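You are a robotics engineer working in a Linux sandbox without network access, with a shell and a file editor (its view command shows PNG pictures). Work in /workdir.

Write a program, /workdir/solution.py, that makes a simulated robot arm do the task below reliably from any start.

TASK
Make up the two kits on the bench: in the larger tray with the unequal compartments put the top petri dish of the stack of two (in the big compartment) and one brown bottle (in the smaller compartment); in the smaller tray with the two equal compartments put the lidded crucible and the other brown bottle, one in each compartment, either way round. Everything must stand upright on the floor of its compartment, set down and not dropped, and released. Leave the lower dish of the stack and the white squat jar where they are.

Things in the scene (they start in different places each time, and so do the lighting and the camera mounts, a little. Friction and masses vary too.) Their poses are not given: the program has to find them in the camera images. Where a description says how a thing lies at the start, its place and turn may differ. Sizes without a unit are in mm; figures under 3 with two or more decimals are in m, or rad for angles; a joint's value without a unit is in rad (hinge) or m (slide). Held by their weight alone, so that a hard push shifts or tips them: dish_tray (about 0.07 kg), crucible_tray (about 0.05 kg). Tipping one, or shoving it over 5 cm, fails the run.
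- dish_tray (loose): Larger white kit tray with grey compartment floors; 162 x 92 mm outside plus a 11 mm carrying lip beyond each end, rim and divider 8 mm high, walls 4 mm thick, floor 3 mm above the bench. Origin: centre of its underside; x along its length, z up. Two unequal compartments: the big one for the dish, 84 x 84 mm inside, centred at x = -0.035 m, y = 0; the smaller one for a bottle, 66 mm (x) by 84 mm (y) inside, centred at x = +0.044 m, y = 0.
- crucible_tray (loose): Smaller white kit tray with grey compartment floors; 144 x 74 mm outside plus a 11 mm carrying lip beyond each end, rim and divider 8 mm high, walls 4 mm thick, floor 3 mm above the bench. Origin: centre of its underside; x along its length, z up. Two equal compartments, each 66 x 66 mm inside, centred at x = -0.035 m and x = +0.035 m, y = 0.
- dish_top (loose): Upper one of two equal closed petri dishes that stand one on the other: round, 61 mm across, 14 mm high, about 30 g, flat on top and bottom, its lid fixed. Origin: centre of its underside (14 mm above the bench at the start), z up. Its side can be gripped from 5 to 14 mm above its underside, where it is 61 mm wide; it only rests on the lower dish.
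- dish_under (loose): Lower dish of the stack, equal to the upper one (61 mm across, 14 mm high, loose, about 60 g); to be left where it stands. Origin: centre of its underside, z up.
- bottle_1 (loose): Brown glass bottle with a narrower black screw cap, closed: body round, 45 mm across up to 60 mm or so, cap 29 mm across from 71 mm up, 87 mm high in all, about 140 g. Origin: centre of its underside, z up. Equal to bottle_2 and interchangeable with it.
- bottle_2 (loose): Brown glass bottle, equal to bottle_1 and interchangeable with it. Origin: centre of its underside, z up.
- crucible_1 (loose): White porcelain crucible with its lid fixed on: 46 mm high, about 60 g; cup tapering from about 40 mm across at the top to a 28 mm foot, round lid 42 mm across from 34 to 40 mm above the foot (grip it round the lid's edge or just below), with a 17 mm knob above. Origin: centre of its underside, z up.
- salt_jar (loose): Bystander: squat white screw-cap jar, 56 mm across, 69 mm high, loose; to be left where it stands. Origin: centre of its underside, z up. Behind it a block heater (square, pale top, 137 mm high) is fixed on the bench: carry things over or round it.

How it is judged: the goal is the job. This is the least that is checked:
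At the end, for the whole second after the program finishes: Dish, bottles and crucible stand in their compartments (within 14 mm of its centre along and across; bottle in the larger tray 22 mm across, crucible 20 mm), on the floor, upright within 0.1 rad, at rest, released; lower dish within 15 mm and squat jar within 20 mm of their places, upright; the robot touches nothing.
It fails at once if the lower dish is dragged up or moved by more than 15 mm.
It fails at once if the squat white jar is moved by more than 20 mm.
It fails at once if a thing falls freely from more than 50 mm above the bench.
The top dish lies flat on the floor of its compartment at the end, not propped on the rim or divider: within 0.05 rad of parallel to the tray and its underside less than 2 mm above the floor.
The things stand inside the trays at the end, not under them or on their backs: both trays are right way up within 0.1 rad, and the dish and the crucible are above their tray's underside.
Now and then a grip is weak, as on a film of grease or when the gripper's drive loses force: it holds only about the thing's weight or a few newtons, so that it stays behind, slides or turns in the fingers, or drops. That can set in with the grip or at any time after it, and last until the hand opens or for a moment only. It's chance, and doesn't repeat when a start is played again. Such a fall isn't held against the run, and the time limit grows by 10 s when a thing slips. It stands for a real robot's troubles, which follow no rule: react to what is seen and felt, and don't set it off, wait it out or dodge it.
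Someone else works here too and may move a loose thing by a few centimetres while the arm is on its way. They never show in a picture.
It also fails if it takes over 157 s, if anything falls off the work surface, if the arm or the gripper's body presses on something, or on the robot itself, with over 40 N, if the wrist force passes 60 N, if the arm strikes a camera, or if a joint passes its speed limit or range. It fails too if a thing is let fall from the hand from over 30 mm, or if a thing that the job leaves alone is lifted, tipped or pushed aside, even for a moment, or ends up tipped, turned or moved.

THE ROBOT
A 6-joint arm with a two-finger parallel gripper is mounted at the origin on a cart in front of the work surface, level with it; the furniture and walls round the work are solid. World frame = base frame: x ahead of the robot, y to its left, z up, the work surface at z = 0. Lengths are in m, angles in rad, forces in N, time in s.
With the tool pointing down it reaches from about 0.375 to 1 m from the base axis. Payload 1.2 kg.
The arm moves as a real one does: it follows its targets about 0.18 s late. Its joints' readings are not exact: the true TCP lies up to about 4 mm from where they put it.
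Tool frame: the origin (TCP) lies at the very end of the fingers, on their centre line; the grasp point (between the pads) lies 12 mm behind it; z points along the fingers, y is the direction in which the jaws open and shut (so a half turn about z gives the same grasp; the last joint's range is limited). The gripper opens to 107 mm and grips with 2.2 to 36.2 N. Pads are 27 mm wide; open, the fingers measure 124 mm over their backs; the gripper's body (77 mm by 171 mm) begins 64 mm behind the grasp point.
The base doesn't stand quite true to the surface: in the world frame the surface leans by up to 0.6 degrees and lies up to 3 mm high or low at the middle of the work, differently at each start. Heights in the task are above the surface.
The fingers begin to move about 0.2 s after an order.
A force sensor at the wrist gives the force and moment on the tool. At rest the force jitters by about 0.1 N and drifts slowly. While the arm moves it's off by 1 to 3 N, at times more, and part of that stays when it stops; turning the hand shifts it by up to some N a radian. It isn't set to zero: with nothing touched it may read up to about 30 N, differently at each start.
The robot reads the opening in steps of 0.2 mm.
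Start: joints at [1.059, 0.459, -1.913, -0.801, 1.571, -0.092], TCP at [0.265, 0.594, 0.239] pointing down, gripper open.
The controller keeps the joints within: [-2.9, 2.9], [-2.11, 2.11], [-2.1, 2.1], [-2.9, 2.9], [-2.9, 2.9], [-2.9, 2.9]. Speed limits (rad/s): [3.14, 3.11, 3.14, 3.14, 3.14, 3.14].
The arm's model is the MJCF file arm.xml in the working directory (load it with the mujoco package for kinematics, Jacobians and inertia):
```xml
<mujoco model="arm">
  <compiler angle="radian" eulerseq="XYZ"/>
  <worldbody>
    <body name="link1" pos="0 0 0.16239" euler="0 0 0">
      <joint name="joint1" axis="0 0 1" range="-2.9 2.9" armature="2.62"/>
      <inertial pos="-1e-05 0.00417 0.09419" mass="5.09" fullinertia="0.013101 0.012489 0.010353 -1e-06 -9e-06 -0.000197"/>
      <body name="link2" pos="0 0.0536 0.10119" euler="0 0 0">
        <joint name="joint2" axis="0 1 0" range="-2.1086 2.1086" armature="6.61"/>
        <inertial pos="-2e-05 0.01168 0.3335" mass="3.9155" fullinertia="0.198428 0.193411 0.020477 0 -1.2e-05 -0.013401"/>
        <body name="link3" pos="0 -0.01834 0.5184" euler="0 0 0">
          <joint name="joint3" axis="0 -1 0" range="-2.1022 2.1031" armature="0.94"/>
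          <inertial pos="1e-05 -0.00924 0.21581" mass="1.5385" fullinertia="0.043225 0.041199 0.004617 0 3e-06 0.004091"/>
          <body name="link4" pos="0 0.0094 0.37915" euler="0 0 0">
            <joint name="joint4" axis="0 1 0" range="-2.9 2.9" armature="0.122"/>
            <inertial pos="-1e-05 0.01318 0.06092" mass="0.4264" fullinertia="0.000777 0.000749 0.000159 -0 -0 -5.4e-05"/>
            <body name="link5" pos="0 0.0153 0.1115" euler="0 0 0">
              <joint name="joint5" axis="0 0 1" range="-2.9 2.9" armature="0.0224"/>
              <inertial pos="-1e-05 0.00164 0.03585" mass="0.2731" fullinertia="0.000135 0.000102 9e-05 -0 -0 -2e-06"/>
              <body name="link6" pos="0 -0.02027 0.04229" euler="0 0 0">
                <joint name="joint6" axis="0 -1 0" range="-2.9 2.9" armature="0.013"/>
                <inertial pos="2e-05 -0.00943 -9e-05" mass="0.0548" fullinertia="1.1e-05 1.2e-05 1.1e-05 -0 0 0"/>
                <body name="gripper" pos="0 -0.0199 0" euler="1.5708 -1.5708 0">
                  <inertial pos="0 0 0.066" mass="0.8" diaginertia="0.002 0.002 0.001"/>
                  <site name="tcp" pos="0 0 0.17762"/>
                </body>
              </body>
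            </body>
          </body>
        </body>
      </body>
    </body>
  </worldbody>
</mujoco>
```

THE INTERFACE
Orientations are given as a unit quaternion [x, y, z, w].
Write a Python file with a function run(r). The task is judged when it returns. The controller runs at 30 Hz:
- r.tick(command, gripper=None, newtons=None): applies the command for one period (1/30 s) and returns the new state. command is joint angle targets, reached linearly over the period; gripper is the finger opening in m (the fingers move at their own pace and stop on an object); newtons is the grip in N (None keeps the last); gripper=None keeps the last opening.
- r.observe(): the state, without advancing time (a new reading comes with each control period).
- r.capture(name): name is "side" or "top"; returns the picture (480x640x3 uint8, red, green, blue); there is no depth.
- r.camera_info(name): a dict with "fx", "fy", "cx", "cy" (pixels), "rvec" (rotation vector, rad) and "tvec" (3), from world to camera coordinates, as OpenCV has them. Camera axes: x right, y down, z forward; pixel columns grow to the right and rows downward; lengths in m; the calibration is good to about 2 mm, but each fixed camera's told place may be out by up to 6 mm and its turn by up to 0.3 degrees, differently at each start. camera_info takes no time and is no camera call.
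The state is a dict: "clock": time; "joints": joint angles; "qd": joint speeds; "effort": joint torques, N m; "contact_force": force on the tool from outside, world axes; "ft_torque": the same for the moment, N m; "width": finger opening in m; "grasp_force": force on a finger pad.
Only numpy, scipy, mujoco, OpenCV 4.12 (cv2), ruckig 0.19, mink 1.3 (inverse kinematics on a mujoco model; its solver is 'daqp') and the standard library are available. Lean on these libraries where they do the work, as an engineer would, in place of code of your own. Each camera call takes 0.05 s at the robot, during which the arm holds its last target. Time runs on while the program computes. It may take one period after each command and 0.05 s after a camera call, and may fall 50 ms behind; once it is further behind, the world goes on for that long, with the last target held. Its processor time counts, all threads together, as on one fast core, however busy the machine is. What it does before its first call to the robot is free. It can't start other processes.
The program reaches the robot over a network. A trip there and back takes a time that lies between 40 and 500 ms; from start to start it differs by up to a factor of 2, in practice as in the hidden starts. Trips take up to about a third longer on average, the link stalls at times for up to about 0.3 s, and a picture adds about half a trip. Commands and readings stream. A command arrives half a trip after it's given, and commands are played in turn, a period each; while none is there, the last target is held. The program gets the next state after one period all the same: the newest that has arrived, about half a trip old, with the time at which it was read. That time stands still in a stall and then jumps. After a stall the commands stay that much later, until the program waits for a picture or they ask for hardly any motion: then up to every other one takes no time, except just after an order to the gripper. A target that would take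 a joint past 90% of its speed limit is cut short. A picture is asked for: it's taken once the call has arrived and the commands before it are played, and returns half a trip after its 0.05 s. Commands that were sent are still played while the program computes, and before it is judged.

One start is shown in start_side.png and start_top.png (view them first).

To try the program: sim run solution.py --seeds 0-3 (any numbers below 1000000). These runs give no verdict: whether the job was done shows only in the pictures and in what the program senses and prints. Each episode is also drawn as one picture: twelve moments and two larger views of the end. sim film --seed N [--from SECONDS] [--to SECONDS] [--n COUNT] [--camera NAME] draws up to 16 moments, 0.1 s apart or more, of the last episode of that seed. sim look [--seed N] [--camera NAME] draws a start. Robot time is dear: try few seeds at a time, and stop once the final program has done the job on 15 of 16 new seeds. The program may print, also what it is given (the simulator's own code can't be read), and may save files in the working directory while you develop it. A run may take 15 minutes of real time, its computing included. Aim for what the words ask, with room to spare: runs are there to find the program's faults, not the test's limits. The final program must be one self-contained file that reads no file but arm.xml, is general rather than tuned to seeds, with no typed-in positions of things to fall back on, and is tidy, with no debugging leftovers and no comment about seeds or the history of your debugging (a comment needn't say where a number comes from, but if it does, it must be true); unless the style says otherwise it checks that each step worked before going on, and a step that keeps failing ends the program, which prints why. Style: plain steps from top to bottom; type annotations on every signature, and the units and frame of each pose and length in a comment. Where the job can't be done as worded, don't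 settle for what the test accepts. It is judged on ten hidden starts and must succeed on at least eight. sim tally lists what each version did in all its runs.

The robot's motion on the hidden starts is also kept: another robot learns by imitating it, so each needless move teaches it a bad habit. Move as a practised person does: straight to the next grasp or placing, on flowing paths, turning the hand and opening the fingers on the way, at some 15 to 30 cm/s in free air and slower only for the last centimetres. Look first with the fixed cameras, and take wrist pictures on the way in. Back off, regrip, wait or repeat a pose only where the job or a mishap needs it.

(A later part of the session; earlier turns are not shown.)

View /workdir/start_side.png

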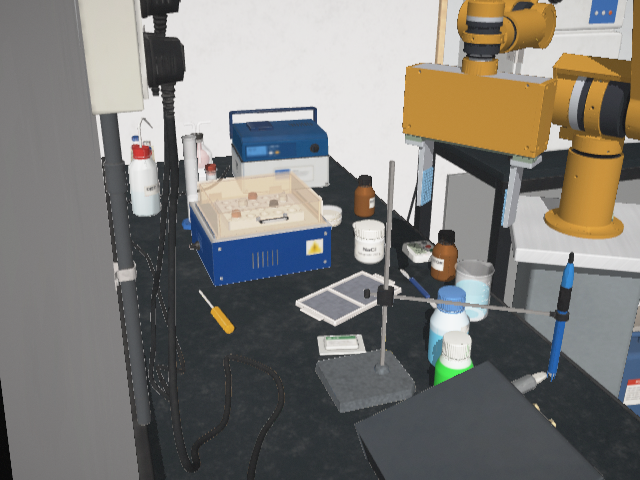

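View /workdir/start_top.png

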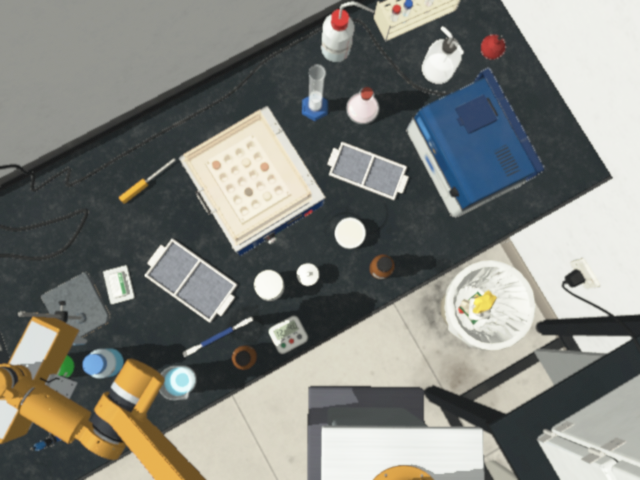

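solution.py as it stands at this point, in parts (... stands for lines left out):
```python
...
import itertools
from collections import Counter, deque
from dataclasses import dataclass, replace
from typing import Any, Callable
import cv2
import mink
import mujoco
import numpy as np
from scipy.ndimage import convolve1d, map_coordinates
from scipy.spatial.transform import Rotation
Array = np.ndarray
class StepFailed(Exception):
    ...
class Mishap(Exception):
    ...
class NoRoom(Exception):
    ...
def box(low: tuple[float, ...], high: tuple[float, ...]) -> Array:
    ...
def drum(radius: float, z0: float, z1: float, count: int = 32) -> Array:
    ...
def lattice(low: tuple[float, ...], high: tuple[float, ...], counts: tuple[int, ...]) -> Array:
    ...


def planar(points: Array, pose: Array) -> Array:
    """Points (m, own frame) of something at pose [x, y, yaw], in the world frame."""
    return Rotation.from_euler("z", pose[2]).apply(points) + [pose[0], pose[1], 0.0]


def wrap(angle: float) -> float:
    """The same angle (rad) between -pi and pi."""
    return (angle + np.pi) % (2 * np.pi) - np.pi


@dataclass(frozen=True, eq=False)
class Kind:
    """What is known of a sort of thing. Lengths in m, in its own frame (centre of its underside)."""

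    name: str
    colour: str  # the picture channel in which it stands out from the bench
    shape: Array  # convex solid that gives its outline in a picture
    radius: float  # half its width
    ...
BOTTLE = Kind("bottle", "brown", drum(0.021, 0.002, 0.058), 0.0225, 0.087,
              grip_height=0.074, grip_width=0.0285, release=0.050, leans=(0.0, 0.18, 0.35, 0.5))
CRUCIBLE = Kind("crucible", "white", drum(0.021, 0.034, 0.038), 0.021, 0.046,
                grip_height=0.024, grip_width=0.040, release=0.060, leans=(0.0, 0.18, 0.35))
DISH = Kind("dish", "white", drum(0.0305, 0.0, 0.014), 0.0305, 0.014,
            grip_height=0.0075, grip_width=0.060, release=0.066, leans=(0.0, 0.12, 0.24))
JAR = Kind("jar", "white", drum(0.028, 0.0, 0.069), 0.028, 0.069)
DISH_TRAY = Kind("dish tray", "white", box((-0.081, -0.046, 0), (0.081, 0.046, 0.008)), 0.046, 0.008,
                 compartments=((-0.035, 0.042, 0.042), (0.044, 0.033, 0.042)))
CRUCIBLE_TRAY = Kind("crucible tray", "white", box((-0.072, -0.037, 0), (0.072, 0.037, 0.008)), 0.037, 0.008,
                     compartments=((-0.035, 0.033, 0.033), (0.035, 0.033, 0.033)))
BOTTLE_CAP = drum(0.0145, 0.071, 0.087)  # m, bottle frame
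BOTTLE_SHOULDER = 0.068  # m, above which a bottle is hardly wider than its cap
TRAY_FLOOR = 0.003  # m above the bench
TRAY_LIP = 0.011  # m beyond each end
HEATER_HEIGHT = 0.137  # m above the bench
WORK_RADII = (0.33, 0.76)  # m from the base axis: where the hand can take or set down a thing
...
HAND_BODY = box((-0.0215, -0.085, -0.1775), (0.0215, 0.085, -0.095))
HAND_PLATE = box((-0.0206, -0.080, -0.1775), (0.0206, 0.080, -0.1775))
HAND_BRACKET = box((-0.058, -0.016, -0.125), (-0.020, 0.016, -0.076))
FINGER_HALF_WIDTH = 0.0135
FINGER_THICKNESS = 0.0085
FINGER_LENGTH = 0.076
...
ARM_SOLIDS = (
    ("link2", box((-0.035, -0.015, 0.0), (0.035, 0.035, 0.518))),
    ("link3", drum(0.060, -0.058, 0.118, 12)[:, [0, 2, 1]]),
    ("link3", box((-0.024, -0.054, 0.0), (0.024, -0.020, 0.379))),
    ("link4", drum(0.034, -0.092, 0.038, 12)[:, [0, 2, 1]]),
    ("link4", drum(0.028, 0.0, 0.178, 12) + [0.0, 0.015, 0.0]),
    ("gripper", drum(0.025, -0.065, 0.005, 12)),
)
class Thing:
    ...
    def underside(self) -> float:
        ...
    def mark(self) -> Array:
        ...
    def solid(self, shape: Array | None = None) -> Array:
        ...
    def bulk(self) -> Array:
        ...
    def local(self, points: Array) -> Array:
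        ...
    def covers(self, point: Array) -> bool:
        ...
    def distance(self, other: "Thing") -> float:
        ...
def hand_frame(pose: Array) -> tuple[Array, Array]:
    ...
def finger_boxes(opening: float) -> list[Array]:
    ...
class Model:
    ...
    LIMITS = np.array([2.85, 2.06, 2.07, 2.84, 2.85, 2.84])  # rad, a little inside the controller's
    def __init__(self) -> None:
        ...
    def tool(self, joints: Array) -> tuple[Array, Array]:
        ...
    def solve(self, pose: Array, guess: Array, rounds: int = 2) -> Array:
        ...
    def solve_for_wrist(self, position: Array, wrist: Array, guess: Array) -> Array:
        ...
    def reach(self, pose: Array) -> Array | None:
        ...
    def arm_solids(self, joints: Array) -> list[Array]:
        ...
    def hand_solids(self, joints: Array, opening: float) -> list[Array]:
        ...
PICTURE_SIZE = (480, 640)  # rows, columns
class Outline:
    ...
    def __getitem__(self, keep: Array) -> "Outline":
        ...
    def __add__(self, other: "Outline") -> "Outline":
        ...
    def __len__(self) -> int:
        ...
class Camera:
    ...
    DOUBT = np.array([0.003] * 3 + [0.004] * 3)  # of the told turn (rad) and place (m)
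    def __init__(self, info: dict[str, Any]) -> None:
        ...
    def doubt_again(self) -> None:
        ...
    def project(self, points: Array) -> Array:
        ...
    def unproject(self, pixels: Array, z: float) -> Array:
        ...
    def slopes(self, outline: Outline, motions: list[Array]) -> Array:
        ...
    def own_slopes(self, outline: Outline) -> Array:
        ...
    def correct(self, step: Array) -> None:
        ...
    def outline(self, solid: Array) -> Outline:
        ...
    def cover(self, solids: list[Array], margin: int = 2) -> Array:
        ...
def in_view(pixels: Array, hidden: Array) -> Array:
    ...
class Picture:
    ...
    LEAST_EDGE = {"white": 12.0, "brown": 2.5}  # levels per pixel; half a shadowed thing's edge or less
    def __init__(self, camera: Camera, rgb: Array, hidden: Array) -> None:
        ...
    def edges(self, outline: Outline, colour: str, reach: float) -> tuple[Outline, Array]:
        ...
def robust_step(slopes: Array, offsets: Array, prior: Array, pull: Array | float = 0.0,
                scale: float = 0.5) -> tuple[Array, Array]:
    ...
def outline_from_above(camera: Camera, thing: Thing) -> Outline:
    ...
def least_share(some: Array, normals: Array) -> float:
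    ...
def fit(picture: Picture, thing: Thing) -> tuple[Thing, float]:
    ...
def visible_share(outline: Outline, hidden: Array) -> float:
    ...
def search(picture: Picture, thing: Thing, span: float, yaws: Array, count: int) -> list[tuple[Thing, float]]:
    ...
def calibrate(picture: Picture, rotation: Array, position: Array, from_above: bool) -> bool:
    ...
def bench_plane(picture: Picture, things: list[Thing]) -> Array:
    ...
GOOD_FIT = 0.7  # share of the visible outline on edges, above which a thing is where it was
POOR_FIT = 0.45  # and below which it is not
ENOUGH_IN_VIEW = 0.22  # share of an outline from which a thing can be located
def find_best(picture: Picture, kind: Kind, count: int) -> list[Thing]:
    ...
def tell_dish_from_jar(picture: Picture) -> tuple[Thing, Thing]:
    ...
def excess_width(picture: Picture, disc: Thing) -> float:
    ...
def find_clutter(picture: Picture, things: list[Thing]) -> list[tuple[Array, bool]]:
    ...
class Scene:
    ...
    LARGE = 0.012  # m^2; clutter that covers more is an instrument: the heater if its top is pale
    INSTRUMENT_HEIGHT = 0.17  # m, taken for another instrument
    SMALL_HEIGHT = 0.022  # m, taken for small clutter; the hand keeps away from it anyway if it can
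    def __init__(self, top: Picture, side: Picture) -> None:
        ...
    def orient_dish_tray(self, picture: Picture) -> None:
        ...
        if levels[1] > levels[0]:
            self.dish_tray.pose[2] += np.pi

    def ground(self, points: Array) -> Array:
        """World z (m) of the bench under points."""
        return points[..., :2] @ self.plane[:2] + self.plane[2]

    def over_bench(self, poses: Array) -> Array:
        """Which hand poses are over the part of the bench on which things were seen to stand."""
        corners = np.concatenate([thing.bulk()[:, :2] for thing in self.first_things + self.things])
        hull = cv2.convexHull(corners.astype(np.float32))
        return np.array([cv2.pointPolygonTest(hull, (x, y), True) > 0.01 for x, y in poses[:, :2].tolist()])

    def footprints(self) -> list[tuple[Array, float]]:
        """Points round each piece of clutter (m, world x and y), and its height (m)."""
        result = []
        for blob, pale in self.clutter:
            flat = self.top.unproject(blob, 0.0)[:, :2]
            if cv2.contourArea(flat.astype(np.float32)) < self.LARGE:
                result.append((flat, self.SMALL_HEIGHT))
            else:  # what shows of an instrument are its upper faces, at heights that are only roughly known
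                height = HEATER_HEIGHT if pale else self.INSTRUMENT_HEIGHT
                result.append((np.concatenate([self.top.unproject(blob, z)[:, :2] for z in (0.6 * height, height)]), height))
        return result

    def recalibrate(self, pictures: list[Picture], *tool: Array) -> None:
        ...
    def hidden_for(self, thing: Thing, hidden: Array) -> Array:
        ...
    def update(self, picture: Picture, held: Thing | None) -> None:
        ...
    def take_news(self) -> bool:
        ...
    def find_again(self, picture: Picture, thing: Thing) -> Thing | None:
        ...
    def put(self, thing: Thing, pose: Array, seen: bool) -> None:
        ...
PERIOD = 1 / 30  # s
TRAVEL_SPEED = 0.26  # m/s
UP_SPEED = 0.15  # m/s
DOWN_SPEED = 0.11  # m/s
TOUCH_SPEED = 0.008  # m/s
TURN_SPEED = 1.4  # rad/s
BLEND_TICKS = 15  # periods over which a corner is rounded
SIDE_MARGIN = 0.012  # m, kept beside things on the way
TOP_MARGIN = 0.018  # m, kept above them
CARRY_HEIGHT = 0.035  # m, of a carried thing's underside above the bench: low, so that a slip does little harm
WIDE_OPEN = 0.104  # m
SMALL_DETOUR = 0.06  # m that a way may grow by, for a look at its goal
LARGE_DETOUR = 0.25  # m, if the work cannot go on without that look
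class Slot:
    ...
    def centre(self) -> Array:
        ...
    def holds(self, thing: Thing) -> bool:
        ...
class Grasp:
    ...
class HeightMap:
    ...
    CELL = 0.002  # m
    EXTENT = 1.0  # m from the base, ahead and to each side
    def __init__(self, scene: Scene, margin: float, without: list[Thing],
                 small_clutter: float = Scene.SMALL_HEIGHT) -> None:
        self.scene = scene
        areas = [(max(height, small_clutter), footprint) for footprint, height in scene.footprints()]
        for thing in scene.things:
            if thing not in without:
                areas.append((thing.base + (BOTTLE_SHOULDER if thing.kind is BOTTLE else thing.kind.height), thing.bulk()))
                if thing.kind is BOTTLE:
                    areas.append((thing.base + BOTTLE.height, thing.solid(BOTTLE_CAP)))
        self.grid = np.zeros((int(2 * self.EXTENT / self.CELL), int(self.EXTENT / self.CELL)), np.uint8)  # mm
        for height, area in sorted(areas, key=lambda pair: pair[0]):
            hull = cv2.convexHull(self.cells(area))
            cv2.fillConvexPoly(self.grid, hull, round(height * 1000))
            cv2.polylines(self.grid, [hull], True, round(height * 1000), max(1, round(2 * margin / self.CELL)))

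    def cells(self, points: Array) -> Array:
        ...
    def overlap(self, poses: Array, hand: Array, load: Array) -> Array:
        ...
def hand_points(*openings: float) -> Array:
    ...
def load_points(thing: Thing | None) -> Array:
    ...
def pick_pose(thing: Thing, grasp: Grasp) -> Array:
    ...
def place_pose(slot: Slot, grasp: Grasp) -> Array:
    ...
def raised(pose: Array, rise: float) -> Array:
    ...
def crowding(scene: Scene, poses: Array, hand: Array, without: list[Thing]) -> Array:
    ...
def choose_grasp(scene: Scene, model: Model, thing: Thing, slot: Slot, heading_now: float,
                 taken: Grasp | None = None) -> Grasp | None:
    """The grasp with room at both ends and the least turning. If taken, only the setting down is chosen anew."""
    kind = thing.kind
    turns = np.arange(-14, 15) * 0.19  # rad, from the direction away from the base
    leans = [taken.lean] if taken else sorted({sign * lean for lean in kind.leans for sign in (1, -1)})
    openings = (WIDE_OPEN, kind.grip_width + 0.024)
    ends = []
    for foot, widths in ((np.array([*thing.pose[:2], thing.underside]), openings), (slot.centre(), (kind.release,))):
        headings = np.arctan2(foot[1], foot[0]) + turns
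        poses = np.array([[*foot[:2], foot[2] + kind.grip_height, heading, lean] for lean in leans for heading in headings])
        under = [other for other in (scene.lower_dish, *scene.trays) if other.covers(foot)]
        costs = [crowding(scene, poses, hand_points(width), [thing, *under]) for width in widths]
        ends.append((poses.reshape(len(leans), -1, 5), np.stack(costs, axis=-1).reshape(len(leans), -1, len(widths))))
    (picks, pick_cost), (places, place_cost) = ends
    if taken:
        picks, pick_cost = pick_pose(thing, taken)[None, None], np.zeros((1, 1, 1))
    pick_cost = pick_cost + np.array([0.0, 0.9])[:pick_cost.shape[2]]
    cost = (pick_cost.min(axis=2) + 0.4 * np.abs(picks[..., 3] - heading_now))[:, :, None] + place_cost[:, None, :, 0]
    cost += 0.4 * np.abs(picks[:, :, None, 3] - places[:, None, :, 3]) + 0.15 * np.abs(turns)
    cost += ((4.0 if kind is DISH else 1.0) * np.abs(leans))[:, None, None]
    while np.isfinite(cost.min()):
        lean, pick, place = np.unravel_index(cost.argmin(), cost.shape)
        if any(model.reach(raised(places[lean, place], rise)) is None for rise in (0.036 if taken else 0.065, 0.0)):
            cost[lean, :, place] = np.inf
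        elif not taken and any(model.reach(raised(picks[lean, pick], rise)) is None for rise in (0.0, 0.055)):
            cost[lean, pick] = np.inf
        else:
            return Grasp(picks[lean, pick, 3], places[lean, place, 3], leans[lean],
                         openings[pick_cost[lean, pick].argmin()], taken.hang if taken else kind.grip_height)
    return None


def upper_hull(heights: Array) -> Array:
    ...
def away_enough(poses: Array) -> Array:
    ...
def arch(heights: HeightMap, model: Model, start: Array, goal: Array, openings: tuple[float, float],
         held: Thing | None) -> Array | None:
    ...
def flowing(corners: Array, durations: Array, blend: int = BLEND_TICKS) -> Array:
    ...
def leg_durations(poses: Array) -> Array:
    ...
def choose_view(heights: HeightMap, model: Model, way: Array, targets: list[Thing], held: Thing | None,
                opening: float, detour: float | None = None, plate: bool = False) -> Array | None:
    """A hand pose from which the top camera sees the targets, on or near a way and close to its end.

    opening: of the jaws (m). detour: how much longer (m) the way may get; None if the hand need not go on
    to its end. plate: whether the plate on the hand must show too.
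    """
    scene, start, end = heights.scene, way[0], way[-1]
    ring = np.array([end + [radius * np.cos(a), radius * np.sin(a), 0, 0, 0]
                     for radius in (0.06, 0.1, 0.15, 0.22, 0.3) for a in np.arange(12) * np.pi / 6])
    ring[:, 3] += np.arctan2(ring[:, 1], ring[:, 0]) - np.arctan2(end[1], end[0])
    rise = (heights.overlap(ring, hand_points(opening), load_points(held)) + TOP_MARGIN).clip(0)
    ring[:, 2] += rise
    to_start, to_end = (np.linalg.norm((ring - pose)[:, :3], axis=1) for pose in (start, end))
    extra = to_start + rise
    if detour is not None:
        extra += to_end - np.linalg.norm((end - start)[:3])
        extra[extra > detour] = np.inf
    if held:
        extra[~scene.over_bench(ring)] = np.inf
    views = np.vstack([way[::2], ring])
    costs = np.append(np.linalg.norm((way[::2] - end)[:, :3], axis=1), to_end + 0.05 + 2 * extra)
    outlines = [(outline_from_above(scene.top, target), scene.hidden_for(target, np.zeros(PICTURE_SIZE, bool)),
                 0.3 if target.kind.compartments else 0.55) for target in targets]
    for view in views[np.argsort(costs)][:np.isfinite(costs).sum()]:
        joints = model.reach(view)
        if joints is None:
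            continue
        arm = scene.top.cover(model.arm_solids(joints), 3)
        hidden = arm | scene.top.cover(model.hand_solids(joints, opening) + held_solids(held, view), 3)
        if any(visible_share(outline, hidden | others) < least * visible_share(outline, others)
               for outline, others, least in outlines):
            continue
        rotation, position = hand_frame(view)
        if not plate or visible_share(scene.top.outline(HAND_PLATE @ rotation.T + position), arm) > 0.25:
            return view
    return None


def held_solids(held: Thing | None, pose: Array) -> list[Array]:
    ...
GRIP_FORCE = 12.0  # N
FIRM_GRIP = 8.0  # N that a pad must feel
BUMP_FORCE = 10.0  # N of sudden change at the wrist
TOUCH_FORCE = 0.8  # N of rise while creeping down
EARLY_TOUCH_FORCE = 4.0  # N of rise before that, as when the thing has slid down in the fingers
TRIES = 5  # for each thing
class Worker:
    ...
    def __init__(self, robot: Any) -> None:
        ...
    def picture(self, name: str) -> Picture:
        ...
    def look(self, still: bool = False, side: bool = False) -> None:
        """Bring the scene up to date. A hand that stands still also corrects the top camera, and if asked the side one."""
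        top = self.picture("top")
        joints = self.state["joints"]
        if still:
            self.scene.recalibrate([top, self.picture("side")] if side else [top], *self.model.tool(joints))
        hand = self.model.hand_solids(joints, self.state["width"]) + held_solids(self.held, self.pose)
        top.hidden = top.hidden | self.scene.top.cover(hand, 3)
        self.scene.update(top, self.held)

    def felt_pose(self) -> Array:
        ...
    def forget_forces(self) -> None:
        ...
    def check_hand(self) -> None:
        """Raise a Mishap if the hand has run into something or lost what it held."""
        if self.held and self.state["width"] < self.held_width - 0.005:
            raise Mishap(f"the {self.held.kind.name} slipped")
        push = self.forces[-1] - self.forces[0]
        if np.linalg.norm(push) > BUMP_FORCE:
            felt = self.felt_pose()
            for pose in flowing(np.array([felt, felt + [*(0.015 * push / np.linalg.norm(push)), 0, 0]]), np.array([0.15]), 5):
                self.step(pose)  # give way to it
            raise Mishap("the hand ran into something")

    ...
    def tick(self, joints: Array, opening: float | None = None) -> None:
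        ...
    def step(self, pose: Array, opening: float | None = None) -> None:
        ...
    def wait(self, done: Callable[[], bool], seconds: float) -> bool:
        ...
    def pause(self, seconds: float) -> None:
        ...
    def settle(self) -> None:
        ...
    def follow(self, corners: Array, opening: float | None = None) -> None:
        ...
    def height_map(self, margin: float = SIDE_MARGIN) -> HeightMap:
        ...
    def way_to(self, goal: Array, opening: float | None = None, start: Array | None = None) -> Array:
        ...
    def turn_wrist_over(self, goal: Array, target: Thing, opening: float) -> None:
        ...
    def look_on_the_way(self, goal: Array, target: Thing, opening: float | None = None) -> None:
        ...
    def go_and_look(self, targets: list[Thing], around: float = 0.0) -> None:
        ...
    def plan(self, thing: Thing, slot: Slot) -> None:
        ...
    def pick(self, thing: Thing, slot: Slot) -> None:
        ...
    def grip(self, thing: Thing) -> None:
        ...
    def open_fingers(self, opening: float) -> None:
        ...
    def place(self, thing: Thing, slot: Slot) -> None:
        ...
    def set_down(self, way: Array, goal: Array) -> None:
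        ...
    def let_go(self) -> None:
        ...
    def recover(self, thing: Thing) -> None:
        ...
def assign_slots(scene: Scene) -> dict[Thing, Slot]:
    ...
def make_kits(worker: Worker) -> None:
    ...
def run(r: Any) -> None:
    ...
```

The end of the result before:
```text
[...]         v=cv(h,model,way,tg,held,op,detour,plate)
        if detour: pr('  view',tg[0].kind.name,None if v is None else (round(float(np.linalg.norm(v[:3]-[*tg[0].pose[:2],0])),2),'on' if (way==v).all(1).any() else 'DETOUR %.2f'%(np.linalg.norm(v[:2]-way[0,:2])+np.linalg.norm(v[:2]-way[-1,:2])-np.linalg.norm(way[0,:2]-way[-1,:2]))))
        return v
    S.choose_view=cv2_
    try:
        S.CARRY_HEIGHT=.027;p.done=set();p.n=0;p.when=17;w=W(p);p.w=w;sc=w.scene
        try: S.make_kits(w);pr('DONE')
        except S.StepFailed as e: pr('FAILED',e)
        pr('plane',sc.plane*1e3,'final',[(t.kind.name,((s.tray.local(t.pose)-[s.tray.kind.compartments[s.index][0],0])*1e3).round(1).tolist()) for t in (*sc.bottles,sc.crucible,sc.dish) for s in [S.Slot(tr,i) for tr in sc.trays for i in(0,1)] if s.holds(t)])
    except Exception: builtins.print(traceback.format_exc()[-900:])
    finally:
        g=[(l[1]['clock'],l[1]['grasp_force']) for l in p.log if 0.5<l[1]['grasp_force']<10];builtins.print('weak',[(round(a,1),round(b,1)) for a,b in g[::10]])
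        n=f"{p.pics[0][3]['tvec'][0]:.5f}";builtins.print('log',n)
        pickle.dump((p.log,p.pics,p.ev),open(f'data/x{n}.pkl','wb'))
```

```bash
cd /workdir && sed -n 1118,1142p solution.py; cat ed.py; awk 'length>120{print FILENAME":"NR": "length}' solution.py; wc -l solution.py; python -m pyflakes solution.py; grep -n -i "debug\|seed" solution.py; cat t16.py
```

```text
        wrist = self.model.reach(view)[3:]
        # The hand lies level halfway, so the path (TCP, then wrist joints) arches over the glassware.
        corners = np.array([[*start, *self.joints[3:]],
                            [*(start[:2] + view[:2]) / 2, start[2] + 0.06, *(self.joints[3:] + wrist) / 2],
                            [*(0.08 * start[:2] + 0.92 * view[:2]), view[2] + 0.05, *(0.04 * self.joints[3:] + 0.96 * wrist)],
                            [*view[:3], *wrist]])
        for sample in flowing(corners, np.array([1.0, 0.95, 0.25]), 21):
            self.tick(self.model.solve_for_wrist(sample[:3], sample[3:], self.joints), opening)
        self.pose = view
        self.settle()
        self.look(still=True)

    def look_on_the_way(self, goal: Array, target: Thing, opening: float | None = None) -> None:
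        """Go towards a goal as far as the camera still sees the target, and look: it may have been moved."""
        way = self.way_to(goal, opening)
        fresh = target in self.scene.just_seen
        # A wrong place to grip shows in the jaws' width; a wrong place to set down would not be felt.
        view = choose_view(self.height_map(), self.model, way, [target], self.held, opening or self.held_width,
                           LARGE_DETOUR if self.held and not fresh else SMALL_DETOUR)
        if view is None or (fresh and np.linalg.norm((view - way[0])[:2]) < 0.06):
            return  # no picture would tell much more than the last
        self.follow(self.way_to(view, opening), opening)
        self.look()

    def go_and_look(self, targets: list[Thing], around: float = 0.0) -> None:
class Ed:
    def __init__(s,f='solution.py'): s.f=f;s.s=open(f).read()
    def rep(s,a,b):
        assert s.s.count(a)==1,(s.s.count(a),a)
        s.s=s.s.replace(a,b)
    def between(s,a,b,new):
        i=s.s.index(a);j=s.s.index(b,i);s.s=s.s[:i]+new+s.s[j:]
    def save(s): open(s.f,'w').write(s.s)
solution.py:633: 125
solution.py:775: 123
solution.py:850: 124
solution.py:1025: 123
solution.py:1049: 126
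solution.py:1122: 126
solution.py:1256: 121
1326 solution.py
import glob,sys
from replay import *
import solution as S
np.set_printoptions(precision=2,suppress=True,linewidth=200)
A={}
for f in sorted(glob.glob('data/r*.pkl')):
    n=f[6:-4];r=R(n);w=S.Worker(r);sc=w.scene;m=w.model;msg=[];S.print=lambda *a:msg.append(a[0][4:]) if 'tray' in a[0] else 0
    top0=S.Picture(sc.top,r.pics[0][1],np.zeros((480,640),bool))
    for t in sc.things:
        if t is not sc.lower_dish:A.setdefault('start '+t.kind.name,[]).append(S.fit(top0,t)[1])
    for p in r.pics[2:]:
        if p[0]!='top':continue
        q=p[2]['joints'];P=m.tool(q)[1];hid=sc.top.cover(m.arm_solids(q))|sc.top.cover(m.hand_solids(q,p[2]['width'])+([S.drum(.03,-.03 if p[2]['width']>.035 else -.074,.01)+P] if p[2]['grasp_force']>1 else []),3)
        pic=S.Picture(sc.top,p[1],hid)
        for t in sc.trays:
            pic.hidden=sc.hidden_for(t,hid);sh=S.visible_share(S.outline_from_above(sc.top,t),pic.hidden);ql=S.fit(pic,t)[1]
            if sh>.22:
                A.setdefault('tray',[]).append(ql)
                if ql<.75: msg.append((round(p[2]['clock'],1),t.kind.name[0],round(sh,2),round(ql,2)))
        pic.hidden=hid;sc.update(pic,None);msg+=['LOST' for t in sc.trays if t.lost]
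    print(n,msg)
for k,v in A.items():print(k,np.percentile(v,[0,2,10,50]))
```

```bash
cd /workdir && cp solution.py v5.py && cat > e20.py <<'E'
from ed import Ed
e=Ed()
e.rep('''    def over_bench(self, poses: Array) -> Array:
        """Which hand poses are over the part of the bench on which things were seen to stand."""''','''    def over_bench(self, poses: Array, inset: float = 0.01) -> Array:
        """Which hand poses are at least inset (m) inside the part of the bench on which things were seen to stand."""''')
e.rep("(x, y), True) > 0.01 for","(x, y), True) > inset for")
e.rep('''    if held:
        extra[~scene.over_bench(ring)] = np.inf
''','''    # A held thing may drop, and further out stand thin or clear things that the pictures do not show.
    extra[~scene.over_bench(ring, 0.01 if held else -0.05)] = np.inf
''')
e.rep('''                result.append((np.concatenate([self.top.unproject(blob, z)[:, :2] for z in (0.6 * height, height)]), height))
''','''                faces = [self.top.unproject(blob, z)[:, :2] for z in (0.6 * height, height)]
                result.append((np.concatenate(faces), height))
''')
e.rep('''            if thing not in without:
                areas.append((thing.base + (BOTTLE_SHOULDER if thing.kind is BOTTLE else thing.kind.height), thing.bulk()))
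                if thing.kind is BOTTLE:
                    areas.append((thing.base + BOTTLE.height, thing.solid(BOTTLE_CAP)))
''','''            if thing in without:
                continue
            if thing.kind is BOTTLE:
                areas.append((thing.base + BOTTLE_SHOULDER, thing.bulk()))
                areas.append((thing.base + BOTTLE.height, thing.solid(BOTTLE_CAP)))
            else:
                areas.append((thing.base + thing.kind.height, thing.bulk()))
''')
e.rep('''        poses = np.array([[*foot[:2], foot[2] + kind.grip_height, heading, lean] for lean in leans for heading in headings])
''','''        poses = np.array([[*foot[:2], foot[2] + kind.grip_height, heading, lean]
                          for lean in leans for heading in headings])
''')
e.rep('"""Bring the scene up to date. A hand that stands still also corrects the top camera, and if asked the side one."""','"""Bring the scene up to date. A still hand also corrects the top camera, and if asked the side one."""')
e.rep('''            for pose in flowing(np.array([felt, felt + [*(0.015 * push / np.linalg.norm(push)), 0, 0]]), np.array([0.15]), 5):
                self.step(pose)  # give way to it
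''','''            given_way = felt + [*(0.015 * push / np.linalg.norm(push)), 0, 0]
            for pose in flowing(np.array([felt, given_way]), np.array([0.15]), 5):
                self.step(pose)
''')
e.between('''        corners = np.array([[*start, *self.joints[3:]],''','''        for sample in flowing(corners, np.array([1.0''','''        first, last = np.append(start, self.joints[3:]), np.append(view[:3], wrist)
        corners = first + np.array([[0.0] * 6, [0.5] * 6, [0.92] * 3 + [0.96] * 3, [1.0] * 6]) * (last - first)
        corners[1:3, 2] = start[2] + 0.06, view[2] + 0.05
''')
e.save()
E
python e20.py; awk 'length>120{print FILENAME":"NR": "$0}' solution.py; python - <<'E'
import ast,re
src=open('/workdir/solution.py').read();t=ast.parse(src)
for n in ast.walk(t):
    if isinstance(n,ast.FunctionDef):
        if n.returns is None or any(a.annotation is None and a.arg!='self' for a in n.args.args): print('ann',n.name)
        if len(re.findall(r'\b'+n.name+r'\b',src))<2 and not n.name.startswith('__'): print('unused',n.name)
        body=ast.unparse(ast.Module(n.body,[]))
        for a in n.args.args:
            if a.arg!='self' and not re.search(r'\b'+a.arg+r'\b',body): print('unused arg',n.name,a.arg)
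names={n.id for n in ast.walk(t) if isinstance(n,ast.Name)}|{n.attr for n in ast.walk(t) if isinstance(n,ast.Attribute)}
for w in names:
    if len(re.findall(r'\b'+w+r'\b',src))<2 and (w.isupper() or any(isinstance(n,ast.Name) and n.id==w and isinstance(n.ctx,ast.Store) for n in ast.walk(t))): print('once',w)
E
```

```text
solution.py:1261:         """After a mishap: get clear with what is still held; otherwise free the hand and note that the thing is lost."""
unused wrap
once SO3
once MORPH_ELLIPSE
once MORPH_CLOSE
once CV_32F
once CHAIN_APPROX_SIMPLE
once RETR_EXTERNAL
```

```bash
cd /workdir && cat > e21.py <<'E'
from ed import Ed
e=Ed()
e.between('def wrap(angle','@dataclass(frozen=True, eq=False)\nclass Kind','')
e.rep('"""After a mishap: get clear with what is still held; otherwise free the hand and note that the thing is lost."""','"""After a mishap: get clear with what is still held, or else free the hand and note the thing as lost."""')
e.save()
E
python e21.py; sim run solution.py --seeds 30-33
```

```text
seed 30: ran (37.43 s, 0.5 s of it while the program computed)
  peaks (forces smoothed over 0.04 s; joint_speed as a share of its limit): {'wrist_N': 9.93, 'joint_speed': 0.5}
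  printed:
    both kits are made up
seed 31: ran (37.38 s, 0.66 s of it while the program computed)
  peaks (forces smoothed over 0.04 s; joint_speed as a share of its limit): {'wrist_N': 11.26, 'joint_speed': 0.5}; upsets: ['dish_tray was moved 18 mm at 3.5 s']
  printed:
    the dish tray has moved by 19 mm
    both kits are made up
seed 32: ran (37.93 s, 0.41 s of it while the program computed)
  peaks (forces smoothed over 0.04 s; joint_speed as a share of its limit): {'wrist_N': 9.53, 'joint_speed': 0.51}
  printed:
    both kits are made up
seed 33: ran (35.48 s, 0.42 s of it while the program computed)
  peaks (forces smoothed over 0.04 s; joint_speed as a share of its limit): {'wrist_N': 8.64, 'joint_speed': 0.49}; upsets: ['dish_tray was moved 18 mm at 3.5 s']
  printed:
    the dish tray has moved by 18 mm
    both kits are made up
seed 30 drawn, picture: /workdir/pics/film_50_30.png
seed 31 drawn, picture: /workdir/pics/film_50_31.png
seed 32 drawn, picture: /workdir/pics/film_50_32.png
seed 33 drawn, picture: /workdir/pics/film_50_33.png
4 run
```

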